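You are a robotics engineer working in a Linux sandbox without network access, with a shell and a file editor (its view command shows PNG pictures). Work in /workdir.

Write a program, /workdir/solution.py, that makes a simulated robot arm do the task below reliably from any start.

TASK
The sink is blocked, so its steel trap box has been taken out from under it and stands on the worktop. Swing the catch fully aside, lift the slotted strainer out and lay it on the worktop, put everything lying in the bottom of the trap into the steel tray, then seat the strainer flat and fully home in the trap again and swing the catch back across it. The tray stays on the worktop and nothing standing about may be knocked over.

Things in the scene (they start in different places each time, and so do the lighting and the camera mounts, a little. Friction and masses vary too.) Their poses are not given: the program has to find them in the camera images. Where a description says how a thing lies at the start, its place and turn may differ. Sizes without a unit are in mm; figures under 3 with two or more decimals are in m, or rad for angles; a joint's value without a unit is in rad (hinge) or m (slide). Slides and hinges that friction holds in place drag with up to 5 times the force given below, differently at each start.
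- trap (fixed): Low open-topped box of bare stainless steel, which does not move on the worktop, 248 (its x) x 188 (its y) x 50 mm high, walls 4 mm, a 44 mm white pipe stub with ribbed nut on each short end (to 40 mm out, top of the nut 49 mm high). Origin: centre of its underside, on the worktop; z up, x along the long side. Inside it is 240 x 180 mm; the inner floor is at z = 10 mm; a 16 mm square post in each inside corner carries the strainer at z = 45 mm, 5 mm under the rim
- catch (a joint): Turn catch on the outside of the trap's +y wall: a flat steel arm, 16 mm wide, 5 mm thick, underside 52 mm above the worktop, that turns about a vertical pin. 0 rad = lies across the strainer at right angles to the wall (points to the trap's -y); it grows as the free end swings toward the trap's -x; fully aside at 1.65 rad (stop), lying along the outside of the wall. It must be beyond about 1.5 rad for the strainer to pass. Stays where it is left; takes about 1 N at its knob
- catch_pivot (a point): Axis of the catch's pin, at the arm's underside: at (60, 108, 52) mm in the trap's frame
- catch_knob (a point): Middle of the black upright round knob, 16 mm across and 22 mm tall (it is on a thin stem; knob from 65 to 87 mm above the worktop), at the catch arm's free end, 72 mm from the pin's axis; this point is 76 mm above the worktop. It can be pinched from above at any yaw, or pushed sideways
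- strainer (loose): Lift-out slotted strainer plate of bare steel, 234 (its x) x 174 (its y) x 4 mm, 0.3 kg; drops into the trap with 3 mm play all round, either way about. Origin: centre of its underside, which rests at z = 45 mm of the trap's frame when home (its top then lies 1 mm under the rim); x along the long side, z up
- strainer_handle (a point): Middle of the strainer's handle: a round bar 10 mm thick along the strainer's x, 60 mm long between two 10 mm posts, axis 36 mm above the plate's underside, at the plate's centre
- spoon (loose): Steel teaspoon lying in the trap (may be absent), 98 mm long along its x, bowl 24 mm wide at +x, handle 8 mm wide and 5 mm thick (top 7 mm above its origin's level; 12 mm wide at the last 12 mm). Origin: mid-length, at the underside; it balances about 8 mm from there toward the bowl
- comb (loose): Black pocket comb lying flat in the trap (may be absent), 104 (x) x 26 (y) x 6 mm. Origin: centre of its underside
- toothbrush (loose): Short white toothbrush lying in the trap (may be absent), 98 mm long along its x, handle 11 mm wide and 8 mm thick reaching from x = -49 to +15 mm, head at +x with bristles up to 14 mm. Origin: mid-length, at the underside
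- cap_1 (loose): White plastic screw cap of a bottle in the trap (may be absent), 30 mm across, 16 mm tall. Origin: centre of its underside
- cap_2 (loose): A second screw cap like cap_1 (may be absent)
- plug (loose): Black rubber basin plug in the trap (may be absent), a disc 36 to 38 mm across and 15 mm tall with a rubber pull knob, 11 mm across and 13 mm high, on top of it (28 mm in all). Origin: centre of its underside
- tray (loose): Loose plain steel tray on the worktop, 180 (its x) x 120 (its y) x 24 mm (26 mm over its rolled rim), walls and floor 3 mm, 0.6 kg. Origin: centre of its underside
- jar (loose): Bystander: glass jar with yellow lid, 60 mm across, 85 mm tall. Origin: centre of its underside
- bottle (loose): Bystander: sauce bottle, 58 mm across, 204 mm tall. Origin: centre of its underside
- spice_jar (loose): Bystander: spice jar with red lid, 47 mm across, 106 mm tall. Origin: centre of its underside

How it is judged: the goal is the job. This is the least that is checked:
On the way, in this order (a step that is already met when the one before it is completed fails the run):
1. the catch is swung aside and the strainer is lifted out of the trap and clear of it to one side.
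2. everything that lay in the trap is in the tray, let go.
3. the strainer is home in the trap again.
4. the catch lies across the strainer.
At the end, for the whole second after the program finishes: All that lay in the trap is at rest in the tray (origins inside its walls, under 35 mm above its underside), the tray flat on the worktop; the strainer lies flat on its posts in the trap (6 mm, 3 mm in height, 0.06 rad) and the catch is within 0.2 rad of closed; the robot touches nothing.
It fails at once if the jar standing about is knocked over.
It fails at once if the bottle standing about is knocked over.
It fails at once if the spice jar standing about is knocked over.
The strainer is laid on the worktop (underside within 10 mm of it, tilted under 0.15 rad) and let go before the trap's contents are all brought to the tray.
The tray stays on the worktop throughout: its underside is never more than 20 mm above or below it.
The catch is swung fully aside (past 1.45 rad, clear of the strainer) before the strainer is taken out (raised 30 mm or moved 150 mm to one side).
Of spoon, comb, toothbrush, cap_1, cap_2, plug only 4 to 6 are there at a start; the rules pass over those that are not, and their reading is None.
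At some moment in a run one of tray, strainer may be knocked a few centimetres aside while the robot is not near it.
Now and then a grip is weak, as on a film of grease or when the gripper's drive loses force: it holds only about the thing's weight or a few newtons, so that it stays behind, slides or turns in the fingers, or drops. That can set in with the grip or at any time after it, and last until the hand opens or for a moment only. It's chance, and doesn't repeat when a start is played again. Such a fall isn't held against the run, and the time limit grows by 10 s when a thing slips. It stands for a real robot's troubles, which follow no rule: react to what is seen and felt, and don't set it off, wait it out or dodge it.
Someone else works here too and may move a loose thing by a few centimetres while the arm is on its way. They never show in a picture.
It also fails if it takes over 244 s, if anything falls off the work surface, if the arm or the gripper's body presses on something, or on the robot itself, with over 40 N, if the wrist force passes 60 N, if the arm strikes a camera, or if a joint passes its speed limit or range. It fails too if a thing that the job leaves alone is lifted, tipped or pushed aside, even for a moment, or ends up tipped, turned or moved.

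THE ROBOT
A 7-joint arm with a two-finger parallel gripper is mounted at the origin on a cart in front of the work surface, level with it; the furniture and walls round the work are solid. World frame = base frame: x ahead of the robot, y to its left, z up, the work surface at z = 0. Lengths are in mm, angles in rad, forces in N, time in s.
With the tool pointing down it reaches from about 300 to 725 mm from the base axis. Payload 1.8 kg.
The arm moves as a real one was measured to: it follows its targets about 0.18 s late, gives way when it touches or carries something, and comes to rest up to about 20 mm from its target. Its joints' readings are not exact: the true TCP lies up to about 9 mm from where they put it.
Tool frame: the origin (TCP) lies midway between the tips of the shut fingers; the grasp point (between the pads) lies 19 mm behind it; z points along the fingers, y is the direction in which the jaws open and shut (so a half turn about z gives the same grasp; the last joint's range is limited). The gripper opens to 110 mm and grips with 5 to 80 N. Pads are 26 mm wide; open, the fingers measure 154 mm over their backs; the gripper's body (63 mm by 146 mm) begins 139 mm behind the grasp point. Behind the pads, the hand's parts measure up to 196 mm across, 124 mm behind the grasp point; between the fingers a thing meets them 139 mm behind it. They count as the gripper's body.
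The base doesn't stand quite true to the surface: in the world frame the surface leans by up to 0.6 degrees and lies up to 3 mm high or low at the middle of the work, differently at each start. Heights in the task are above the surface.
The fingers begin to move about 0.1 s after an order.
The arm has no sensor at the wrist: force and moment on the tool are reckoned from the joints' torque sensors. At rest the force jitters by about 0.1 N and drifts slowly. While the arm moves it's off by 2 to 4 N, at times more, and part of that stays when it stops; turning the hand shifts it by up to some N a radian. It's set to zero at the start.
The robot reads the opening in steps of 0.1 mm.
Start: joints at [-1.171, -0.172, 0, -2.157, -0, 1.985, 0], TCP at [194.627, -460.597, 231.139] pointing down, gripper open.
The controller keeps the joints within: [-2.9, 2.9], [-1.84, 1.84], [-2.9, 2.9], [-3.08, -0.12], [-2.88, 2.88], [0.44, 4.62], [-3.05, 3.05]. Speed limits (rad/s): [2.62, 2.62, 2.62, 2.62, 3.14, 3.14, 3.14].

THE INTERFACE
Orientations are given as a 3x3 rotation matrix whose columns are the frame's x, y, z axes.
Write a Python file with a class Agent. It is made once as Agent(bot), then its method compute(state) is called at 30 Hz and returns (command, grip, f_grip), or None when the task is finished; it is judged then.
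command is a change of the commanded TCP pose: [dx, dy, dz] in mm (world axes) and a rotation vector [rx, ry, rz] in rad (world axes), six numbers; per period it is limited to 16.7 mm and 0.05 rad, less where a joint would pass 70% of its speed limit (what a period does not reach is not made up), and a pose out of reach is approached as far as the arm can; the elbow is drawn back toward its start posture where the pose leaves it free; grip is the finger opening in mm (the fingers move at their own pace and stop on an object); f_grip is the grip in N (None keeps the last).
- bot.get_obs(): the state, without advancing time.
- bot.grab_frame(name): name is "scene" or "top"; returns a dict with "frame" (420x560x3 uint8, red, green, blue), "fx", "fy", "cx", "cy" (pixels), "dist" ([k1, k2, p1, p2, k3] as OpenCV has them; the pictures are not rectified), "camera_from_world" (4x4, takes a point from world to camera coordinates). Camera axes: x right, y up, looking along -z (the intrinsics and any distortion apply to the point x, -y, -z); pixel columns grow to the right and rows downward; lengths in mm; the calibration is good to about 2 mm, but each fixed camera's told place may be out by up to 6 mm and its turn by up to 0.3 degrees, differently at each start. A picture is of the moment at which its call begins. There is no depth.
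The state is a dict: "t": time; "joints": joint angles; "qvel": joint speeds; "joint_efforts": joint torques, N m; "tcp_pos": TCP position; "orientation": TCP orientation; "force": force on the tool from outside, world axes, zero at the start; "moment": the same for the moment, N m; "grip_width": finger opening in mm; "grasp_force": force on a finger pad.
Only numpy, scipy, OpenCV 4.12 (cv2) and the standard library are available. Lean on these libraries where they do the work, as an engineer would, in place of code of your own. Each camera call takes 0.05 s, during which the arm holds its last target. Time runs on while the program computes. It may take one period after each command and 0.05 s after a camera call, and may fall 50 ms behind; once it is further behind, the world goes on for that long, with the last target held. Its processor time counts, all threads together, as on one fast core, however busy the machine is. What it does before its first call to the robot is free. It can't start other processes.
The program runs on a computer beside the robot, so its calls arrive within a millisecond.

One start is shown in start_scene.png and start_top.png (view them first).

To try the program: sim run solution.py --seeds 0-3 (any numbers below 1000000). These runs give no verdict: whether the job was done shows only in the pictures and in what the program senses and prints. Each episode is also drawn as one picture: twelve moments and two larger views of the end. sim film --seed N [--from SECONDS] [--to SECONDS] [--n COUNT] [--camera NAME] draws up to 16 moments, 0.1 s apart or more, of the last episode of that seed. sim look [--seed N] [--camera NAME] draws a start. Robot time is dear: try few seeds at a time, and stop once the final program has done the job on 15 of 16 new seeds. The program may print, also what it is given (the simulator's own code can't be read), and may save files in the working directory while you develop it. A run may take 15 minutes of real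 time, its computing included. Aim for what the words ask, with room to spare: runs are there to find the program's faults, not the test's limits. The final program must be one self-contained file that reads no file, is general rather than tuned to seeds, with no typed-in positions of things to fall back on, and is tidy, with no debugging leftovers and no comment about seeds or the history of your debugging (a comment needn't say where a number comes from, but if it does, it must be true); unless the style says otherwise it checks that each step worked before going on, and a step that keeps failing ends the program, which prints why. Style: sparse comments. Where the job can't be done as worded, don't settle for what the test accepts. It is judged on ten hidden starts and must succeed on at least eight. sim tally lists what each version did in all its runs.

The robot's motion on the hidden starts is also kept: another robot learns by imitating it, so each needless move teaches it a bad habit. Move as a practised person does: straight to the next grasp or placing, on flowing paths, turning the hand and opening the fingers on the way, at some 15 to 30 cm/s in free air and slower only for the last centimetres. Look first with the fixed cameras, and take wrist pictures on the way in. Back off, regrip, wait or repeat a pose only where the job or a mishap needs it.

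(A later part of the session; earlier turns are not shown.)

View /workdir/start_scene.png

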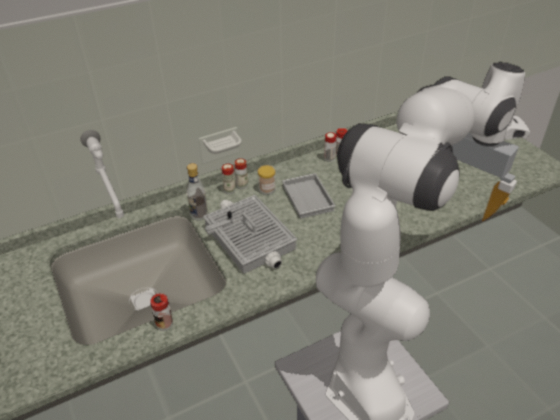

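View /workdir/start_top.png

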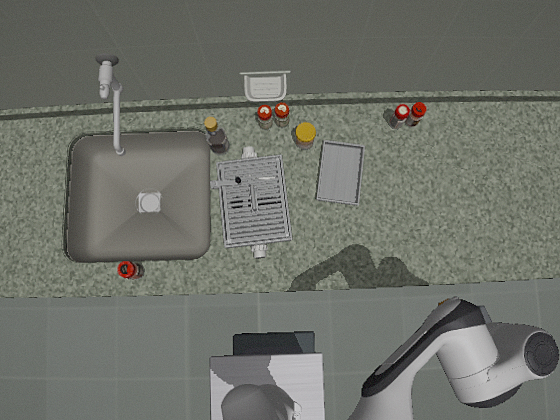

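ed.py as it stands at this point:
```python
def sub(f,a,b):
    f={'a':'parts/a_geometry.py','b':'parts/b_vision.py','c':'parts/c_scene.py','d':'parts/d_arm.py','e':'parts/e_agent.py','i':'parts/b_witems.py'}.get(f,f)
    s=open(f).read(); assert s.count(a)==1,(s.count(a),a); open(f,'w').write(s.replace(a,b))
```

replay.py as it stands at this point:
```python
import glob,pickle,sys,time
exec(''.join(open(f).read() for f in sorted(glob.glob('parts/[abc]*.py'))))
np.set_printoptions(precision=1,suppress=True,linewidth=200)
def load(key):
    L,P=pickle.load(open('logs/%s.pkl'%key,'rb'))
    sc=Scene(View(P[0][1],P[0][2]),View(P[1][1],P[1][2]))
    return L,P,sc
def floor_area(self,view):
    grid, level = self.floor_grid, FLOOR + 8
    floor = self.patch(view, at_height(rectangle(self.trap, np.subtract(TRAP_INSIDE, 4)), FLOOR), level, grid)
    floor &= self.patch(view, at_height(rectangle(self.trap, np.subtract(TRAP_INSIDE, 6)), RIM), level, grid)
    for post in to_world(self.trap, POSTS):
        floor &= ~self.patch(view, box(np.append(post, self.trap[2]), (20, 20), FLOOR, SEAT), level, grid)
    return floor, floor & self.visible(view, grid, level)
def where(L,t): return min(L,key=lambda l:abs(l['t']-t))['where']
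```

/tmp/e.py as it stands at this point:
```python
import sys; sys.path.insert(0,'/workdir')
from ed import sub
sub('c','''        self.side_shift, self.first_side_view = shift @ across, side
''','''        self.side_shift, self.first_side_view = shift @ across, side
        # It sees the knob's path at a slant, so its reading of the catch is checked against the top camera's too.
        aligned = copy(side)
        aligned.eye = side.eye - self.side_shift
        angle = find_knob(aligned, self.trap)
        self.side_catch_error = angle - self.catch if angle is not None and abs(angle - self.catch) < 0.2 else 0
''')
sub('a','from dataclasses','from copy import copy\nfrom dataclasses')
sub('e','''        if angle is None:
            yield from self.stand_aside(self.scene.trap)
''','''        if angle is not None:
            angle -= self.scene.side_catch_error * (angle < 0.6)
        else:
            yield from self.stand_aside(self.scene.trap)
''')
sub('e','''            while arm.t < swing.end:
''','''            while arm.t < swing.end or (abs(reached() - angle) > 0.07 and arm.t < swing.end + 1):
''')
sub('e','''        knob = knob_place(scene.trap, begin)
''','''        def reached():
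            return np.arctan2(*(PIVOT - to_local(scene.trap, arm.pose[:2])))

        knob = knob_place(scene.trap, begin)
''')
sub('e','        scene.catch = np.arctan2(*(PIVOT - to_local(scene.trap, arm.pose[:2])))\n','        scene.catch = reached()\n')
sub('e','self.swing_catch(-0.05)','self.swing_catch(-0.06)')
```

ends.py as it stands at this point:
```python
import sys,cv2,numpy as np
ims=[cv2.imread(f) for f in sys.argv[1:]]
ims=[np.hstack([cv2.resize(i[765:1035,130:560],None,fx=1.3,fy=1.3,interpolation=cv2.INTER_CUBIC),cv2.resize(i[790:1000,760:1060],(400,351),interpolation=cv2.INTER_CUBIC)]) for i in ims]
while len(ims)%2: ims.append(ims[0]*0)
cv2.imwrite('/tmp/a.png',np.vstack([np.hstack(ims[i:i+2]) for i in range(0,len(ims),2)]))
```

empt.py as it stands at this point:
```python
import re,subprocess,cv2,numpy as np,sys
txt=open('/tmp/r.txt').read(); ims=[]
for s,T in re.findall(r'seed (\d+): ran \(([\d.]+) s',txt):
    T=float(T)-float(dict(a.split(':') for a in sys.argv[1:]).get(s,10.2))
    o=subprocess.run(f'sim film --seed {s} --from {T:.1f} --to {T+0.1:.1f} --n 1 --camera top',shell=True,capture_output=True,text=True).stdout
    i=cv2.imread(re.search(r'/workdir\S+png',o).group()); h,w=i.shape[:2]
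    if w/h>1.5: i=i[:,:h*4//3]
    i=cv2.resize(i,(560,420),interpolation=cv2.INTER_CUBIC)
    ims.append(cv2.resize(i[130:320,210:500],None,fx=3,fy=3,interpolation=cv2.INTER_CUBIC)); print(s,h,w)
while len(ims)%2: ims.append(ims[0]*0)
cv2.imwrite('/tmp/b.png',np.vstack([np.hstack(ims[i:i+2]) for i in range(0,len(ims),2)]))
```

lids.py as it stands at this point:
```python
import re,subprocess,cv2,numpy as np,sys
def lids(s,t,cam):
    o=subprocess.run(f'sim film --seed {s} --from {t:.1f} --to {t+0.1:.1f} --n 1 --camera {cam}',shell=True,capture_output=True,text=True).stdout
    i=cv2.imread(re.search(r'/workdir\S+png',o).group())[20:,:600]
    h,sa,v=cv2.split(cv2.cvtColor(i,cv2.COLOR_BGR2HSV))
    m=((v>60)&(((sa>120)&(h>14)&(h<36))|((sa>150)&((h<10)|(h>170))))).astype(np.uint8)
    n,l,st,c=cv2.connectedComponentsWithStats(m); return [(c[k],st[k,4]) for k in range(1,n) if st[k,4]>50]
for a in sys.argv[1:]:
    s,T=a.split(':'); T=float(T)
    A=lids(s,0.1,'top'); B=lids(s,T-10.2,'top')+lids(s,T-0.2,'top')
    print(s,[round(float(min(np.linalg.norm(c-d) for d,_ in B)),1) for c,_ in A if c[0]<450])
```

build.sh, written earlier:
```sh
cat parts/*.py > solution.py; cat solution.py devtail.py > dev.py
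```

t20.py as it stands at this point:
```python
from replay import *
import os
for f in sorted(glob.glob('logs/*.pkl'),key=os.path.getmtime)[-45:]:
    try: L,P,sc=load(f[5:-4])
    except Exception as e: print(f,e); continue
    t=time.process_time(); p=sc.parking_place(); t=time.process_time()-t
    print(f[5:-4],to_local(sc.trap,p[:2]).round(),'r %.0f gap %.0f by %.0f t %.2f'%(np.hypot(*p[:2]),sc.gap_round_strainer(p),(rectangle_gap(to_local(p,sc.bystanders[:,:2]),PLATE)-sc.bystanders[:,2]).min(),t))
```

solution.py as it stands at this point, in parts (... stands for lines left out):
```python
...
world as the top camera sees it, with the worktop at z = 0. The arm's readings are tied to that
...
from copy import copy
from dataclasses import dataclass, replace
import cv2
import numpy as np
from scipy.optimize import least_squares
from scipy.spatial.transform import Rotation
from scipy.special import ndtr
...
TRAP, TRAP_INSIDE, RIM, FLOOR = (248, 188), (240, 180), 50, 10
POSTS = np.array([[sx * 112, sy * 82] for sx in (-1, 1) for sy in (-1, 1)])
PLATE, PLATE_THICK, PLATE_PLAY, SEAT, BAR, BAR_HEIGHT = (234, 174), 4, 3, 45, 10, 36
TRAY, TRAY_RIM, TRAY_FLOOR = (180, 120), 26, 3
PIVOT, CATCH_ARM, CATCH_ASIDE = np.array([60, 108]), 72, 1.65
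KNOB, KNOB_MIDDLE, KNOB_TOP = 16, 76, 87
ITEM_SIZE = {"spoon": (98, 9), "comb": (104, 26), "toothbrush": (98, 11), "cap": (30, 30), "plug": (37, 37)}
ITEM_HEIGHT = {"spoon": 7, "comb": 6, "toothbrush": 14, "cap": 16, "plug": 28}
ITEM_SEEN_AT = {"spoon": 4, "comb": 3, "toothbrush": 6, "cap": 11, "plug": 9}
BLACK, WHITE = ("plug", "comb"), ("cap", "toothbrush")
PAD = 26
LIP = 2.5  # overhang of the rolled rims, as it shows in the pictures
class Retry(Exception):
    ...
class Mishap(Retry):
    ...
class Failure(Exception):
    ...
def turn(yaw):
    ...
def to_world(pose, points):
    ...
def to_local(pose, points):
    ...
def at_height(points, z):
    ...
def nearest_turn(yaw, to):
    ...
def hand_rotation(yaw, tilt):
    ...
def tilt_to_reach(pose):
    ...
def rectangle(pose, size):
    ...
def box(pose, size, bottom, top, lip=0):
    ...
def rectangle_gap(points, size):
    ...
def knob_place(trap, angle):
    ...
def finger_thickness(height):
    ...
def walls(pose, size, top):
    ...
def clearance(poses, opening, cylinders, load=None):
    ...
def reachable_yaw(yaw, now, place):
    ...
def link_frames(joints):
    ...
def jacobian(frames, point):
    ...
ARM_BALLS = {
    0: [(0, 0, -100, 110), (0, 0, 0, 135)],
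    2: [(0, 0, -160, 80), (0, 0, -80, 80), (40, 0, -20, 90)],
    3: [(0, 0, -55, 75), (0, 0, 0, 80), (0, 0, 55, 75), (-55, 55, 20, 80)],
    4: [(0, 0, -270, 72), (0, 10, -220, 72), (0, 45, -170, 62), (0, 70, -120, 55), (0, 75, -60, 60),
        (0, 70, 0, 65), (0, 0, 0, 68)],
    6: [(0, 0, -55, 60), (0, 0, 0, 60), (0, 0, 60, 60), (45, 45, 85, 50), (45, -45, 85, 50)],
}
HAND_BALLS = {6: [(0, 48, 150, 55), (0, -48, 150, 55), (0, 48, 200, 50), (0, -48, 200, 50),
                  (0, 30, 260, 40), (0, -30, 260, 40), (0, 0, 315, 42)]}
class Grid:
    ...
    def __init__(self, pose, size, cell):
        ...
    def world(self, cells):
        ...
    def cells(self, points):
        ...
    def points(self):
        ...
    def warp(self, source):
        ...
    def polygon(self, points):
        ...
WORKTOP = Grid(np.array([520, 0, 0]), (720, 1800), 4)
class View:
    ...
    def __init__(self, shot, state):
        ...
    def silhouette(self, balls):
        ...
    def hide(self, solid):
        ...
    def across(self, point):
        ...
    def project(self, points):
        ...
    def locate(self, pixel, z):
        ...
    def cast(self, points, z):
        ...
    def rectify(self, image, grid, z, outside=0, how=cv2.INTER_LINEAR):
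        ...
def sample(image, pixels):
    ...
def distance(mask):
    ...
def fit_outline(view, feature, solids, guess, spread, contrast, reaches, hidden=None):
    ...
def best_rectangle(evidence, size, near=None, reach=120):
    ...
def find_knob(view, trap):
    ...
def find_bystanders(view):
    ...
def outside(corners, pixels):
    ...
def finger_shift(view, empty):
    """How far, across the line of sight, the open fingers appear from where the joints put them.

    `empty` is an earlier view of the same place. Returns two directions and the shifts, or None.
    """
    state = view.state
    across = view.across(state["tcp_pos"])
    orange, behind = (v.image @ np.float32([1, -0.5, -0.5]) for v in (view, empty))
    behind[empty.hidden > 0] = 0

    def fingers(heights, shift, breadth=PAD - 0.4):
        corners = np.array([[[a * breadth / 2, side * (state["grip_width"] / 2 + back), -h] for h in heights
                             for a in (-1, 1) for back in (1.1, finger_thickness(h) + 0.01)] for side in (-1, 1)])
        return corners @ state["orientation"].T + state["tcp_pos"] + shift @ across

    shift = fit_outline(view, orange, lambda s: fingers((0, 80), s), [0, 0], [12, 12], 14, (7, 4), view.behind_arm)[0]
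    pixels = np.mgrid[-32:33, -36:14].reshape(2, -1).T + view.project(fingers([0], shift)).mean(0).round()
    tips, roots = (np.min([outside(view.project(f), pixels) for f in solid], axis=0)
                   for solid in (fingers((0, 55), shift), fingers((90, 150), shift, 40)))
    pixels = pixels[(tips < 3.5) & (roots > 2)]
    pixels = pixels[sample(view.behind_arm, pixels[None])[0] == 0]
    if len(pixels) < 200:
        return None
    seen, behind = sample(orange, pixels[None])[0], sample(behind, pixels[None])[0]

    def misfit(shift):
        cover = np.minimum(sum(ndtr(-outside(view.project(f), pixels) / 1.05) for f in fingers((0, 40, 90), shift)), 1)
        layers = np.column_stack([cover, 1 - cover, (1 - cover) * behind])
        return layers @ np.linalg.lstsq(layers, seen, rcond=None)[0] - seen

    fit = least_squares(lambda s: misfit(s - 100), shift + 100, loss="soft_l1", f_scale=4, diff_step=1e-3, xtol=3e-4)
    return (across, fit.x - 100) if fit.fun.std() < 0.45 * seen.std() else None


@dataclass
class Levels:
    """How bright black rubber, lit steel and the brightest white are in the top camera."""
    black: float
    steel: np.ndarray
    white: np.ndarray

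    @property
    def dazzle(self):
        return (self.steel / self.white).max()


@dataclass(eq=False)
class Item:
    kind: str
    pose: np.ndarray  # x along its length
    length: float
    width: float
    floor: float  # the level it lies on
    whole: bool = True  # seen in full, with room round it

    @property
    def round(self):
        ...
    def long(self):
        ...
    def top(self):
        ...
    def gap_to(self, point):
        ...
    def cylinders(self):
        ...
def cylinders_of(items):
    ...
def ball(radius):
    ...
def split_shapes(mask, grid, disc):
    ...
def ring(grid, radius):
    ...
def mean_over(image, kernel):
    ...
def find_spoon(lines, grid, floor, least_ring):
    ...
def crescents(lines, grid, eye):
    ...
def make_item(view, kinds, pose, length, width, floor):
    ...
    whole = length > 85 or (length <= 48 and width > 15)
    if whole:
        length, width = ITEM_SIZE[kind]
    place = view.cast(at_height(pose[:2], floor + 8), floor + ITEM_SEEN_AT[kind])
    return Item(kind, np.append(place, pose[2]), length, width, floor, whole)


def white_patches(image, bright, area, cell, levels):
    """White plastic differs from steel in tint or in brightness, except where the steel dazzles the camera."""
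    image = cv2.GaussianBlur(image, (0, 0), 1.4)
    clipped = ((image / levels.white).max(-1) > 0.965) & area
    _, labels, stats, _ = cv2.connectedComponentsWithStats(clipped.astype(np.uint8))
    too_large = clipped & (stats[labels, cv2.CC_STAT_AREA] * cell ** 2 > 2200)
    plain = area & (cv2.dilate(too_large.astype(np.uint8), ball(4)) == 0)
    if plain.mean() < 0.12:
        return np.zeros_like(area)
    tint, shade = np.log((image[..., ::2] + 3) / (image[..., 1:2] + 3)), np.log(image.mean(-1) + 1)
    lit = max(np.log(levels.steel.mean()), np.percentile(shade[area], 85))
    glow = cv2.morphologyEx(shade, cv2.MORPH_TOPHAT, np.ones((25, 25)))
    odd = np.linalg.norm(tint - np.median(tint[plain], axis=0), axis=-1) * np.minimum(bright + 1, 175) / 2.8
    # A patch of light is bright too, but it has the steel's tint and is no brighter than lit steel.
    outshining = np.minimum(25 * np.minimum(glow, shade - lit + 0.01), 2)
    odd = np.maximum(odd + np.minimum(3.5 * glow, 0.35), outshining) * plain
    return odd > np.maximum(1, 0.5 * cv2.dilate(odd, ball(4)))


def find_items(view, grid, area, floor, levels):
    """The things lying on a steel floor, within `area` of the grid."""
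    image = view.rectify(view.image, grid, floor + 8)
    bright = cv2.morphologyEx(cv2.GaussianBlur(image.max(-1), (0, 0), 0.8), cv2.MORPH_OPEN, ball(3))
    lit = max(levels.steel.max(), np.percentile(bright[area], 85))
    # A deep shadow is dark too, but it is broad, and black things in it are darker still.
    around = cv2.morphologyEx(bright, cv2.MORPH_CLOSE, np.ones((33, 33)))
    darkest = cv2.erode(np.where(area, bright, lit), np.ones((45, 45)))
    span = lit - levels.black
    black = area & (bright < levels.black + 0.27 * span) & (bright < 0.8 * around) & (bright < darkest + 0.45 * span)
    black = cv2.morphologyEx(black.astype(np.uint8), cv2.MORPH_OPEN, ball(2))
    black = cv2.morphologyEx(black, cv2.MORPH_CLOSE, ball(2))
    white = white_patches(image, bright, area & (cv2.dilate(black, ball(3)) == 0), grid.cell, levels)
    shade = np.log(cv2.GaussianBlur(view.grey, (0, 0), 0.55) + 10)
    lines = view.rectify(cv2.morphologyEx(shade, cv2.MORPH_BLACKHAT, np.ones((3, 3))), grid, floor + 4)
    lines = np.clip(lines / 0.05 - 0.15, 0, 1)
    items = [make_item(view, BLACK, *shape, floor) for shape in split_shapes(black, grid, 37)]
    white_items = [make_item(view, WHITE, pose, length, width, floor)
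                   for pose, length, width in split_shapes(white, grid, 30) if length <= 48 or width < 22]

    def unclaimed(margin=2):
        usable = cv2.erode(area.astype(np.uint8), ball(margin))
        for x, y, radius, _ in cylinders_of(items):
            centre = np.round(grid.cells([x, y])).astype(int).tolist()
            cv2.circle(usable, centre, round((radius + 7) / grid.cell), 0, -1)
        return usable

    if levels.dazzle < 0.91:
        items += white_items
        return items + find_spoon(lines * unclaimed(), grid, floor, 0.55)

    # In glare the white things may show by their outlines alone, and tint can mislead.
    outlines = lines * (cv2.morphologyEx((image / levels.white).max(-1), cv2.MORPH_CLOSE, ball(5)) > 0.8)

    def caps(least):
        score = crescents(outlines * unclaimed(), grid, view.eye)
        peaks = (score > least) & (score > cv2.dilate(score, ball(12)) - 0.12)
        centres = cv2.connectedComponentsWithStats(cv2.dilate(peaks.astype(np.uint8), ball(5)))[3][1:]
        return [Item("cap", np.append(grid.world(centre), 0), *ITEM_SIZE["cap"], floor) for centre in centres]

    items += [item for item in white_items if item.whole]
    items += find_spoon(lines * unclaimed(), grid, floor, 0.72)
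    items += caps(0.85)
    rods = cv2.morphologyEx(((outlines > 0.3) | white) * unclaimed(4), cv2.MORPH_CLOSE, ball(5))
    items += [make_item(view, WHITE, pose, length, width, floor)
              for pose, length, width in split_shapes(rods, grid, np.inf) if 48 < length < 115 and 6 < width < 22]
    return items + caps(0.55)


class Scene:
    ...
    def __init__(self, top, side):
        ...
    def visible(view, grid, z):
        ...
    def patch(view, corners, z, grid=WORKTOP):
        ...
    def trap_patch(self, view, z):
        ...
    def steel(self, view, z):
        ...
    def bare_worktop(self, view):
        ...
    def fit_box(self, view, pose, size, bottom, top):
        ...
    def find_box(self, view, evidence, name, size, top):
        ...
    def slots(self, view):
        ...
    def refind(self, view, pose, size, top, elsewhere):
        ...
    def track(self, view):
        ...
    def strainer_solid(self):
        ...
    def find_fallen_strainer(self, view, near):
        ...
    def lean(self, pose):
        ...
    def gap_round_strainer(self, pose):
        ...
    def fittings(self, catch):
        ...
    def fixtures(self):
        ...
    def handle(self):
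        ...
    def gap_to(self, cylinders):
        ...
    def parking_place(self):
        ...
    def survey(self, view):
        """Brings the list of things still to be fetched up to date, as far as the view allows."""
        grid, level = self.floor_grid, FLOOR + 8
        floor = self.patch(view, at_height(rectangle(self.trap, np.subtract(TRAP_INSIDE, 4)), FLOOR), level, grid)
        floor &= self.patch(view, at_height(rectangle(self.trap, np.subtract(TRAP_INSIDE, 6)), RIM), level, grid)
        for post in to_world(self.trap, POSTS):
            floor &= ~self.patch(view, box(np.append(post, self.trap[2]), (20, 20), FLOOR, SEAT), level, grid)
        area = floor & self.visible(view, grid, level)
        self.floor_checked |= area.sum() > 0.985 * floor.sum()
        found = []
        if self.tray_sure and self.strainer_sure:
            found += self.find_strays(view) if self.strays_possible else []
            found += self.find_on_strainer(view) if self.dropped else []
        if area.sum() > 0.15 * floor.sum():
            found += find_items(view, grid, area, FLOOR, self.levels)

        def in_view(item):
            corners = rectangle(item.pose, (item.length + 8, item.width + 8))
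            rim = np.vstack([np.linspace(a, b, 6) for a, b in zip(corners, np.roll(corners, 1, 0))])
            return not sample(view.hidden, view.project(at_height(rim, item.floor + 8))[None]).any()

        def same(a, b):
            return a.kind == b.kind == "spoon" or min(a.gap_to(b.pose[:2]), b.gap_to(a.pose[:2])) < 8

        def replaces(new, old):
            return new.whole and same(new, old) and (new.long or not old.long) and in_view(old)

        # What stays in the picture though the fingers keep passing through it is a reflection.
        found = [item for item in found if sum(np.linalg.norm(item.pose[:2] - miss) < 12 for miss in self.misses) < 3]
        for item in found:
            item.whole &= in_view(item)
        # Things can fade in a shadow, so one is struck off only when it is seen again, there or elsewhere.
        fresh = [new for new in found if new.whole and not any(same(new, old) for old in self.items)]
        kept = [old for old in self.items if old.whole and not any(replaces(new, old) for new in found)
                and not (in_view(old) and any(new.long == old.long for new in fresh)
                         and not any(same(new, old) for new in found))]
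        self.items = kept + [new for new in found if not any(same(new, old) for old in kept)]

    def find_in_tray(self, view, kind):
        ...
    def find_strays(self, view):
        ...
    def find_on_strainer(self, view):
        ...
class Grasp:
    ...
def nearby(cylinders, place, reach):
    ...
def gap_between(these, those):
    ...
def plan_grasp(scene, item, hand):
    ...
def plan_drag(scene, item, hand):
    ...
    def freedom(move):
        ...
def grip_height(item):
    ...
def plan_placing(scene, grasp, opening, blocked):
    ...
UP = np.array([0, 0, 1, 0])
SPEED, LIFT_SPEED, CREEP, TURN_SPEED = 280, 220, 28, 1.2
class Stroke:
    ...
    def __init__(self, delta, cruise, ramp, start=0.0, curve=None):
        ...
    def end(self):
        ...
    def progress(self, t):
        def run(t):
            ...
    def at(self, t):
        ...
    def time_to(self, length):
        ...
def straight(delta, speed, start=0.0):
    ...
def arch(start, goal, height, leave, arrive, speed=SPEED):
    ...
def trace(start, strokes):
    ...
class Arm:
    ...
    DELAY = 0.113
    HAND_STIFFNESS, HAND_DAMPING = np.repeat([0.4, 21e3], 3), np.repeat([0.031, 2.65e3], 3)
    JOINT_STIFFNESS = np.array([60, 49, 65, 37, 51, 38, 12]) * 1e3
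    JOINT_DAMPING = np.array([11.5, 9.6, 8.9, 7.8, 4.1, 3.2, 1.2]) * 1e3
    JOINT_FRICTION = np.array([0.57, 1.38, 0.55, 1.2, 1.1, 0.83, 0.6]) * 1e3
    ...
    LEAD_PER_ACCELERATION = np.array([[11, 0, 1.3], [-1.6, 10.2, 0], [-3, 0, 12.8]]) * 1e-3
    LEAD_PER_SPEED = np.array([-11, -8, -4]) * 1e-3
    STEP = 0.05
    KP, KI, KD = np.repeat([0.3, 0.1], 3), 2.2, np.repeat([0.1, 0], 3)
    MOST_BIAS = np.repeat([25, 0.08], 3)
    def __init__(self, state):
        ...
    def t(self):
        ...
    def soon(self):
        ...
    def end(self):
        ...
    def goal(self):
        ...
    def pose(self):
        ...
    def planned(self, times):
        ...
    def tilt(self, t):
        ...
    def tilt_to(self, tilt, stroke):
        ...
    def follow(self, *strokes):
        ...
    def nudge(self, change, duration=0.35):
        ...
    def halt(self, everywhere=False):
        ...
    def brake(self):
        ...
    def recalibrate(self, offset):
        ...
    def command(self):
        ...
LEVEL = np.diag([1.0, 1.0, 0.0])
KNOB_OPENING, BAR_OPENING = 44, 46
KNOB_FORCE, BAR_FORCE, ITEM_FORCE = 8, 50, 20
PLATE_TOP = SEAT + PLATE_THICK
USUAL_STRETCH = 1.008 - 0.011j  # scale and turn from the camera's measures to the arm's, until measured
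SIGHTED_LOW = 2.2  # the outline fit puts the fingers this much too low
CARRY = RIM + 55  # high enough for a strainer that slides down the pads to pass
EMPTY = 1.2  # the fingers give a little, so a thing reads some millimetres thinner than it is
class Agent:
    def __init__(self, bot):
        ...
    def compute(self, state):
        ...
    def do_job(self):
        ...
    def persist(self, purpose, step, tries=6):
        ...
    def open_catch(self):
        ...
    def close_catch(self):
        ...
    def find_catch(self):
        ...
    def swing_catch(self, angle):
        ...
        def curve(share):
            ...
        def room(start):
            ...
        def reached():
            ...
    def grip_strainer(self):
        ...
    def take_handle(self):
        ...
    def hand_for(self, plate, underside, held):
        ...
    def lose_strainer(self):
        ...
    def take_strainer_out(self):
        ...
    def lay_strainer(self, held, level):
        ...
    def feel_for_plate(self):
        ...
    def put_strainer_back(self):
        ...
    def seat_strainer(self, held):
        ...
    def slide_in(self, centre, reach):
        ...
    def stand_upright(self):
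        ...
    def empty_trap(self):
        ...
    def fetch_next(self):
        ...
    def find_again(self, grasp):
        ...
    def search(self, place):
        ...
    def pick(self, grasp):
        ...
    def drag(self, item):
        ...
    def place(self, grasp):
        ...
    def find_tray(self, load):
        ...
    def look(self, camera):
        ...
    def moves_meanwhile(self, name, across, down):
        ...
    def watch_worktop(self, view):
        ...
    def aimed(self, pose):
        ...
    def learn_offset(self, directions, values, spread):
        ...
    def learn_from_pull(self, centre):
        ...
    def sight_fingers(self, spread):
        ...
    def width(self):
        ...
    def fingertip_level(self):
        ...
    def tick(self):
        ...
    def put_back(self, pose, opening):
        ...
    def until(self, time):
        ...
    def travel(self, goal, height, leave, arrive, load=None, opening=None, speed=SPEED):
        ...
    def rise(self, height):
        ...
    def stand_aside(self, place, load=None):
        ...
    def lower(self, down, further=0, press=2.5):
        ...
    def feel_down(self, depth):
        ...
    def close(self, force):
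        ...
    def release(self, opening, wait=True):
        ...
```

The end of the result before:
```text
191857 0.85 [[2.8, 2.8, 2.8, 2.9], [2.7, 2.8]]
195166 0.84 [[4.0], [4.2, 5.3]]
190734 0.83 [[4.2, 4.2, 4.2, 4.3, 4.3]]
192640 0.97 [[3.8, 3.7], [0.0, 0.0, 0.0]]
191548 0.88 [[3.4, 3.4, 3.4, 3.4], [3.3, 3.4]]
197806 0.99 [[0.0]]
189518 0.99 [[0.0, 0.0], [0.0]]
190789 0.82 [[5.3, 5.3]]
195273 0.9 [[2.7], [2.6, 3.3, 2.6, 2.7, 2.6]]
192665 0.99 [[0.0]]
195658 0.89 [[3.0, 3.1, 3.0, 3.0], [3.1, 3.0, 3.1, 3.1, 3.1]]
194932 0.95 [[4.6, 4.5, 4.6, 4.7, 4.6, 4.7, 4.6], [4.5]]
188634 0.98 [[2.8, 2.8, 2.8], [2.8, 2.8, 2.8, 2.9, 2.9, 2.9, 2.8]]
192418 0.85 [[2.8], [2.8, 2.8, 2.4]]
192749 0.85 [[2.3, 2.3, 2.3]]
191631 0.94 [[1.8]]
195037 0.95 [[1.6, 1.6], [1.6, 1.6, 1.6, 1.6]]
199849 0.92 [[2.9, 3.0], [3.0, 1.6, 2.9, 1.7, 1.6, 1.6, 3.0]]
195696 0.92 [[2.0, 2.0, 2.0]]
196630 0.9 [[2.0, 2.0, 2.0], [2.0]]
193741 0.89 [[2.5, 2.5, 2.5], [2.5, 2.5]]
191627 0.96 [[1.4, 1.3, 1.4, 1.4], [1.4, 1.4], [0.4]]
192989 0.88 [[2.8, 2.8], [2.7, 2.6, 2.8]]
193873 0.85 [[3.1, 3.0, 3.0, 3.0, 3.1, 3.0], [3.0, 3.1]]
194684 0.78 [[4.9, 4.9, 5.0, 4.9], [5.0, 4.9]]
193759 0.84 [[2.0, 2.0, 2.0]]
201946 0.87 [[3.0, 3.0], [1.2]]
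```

```bash
cd /workdir && cat > /tmp/e.py <<'E'
import sys; sys.path.insert(0,'/workdir')
from ed import sub
sub('i','''    whole: bool = True  # seen in full, with room round it
''','''    whole: bool = True  # seen in full, with room round it
    faint: bool = False  # could be a patch of light
''')
sub('i','def white_patches(','def whiteness(')
sub('i','        return np.zeros_like(area)\n','        return np.zeros_like(bright)\n')
sub('i','''    odd = np.maximum(odd + np.minimum(3.5 * glow, 0.35), outshining) * plain
    return odd > np.maximum(1, 0.5 * cv2.dilate(odd, ball(4)))
''','''    return np.maximum(odd + np.minimum(3.5 * glow, 0.35), outshining) * plain
''')
sub('i','''    white = white_patches(image, bright, area & (cv2.dilate(black, ball(3)) == 0), grid.cell, levels)
''','''    pale = whiteness(image, bright, area & (cv2.dilate(black, ball(3)) == 0), grid.cell, levels)
    white = pale > np.maximum(1, 0.5 * cv2.dilate(pale, ball(4)))
''')
sub('i','''if length <= 48 or width < 22]
''','''if length <= 48 or width < 22]
    for item in white_items:
        item.faint = item.kind == "cap" and np.median(pale[grid.polygon(rectangle(item.pose, (14, 14)))]) < 1.5
''')
sub('c','''        self.floor_checked |= area.sum() > 0.985 * floor.sum()
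        found = []
''','''        found = []
''')
sub('c','''            found += find_items(view, grid, area, FLOOR, self.levels)
''','''            found += [item for item in find_items(view, grid, area, FLOOR, self.levels)
                      if not (item.faint and self.floor_checked)]
        self.floor_checked |= area.sum() > 0.985 * floor.sum()
''')
E
sed -i '/^from replay import \*/a replay.DBG=[]' t1.py; cat > t26.py <<'E'
from replay import *
import os
for p in sorted(glob.glob('logs/*.pkl')):
    try: L,P,sc=load(p[5:-4])
    except Exception as e: print(p,e); continue
    o2=[]
    for n,d,o in P[2:]:
        if n!='top' or o['t']<9: continue
        v=View(d,o); floor,area=floor_area(sc,v)
        if area.sum()<0.15*floor.sum(): continue
        o2.append(' '.join(i.kind[:3]+str(i.pose[:2].round()) for i in find_items(v,sc.floor_grid,area,FLOOR,sc.levels)))
    print(p,o2)
E
python3 t26.py > /tmp/before.txt; python3 /tmp/e.py; sh build.sh; python3 t26.py > /tmp/after.txt 2>&1; diff /tmp/before.txt /tmp/after.txt | cut -c1-200 | head; python3 -m pyflakes solution.py; awk 'length>120' solution.py; md5sum solution.py
sim run solution.py --seeds 67,69,70,71 | tee /tmp/r.txt; python3 ends.py $(grep -o '/workdir/pics/film[^ ]*png' /tmp/r.txt); python3 empt.py >/dev/null; python3 lids.py $(sed -n 's/seed \([0-9]*\): ran (\([0-9.]*\) s.*/\1:\2/p' /tmp/r.txt)
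```

View /tmp/a.png

View /tmp/b.png

```text
12c8b6b015f750ee0d7297d570ca6719  solution.py
seed 67: ran (70.14 s, 0.16 s of it while the program computed)
  peaks (forces smoothed over 0.04 s; joint_speed as a share of its limit): {'wrist_N': 9.54, 'joint_speed': 0.46}
  printed:
    50.8 s, while trying to bring a thing to the tray: the fingers found no cap
    56.3 s, while trying to bring a thing to the tray: the fingers found no cap
seed 69: ran (48.44 s, 0.26 s of it while the program computed)
  peaks (forces smoothed over 0.04 s; joint_speed as a share of its limit): {'wrist_N': 15.98, 'joint_speed': 0.49}; upsets: ['tray was moved 24 mm at 1.9 s']
  printed:
    36.1 s, while trying to bring a thing to the tray: the fingers came down on something by the cap
seed 70: ran (55.42 s, 0.17 s of it while the program computed)
  peaks (forces smoothed over 0.04 s; joint_speed as a share of its limit): {'wrist_N': 13.12, 'joint_speed': 0.44}; upsets: ['tray was moved 34 mm at 9.5 s']
  printed:
    21.0 s, while trying to bring a thing to the tray: the grip was weak
    28.4 s, while trying to bring a thing to the tray: the grip was weak
seed 71: ran (55.04 s, 0.19 s of it while the program computed)
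  peaks (forces smoothed over 0.04 s; joint_speed as a share of its limit): {'wrist_N': 10.14, 'joint_speed': 0.54}; upsets: ['tray was moved 26 mm at 7.6 s']
  printed:
    24.5 s, while trying to bring a thing to the tray: the grip was weak
seed 67 drawn, picture: /workdir/pics/film_108_67.png
seed 69 drawn, picture: /workdir/pics/film_108_69.png
seed 70 drawn, picture: /workdir/pics/film_108_70.png
seed 71 drawn, picture: /workdir/pics/film_108_71.png
4 run
67 [0.0, 0.0, 0.0, 0.0, 0.0, 0.0]
69 [0.0, 0.0, 0.0, 0.0, 0.0, 0.0, 0.0]
70 [0.0, 0.0, 0.0, 0.0, 0.0, 0.0, 0.0]
71 [0.0, 0.0, 0.0, 0.0, 0.0, 0.0, 0.0]
```

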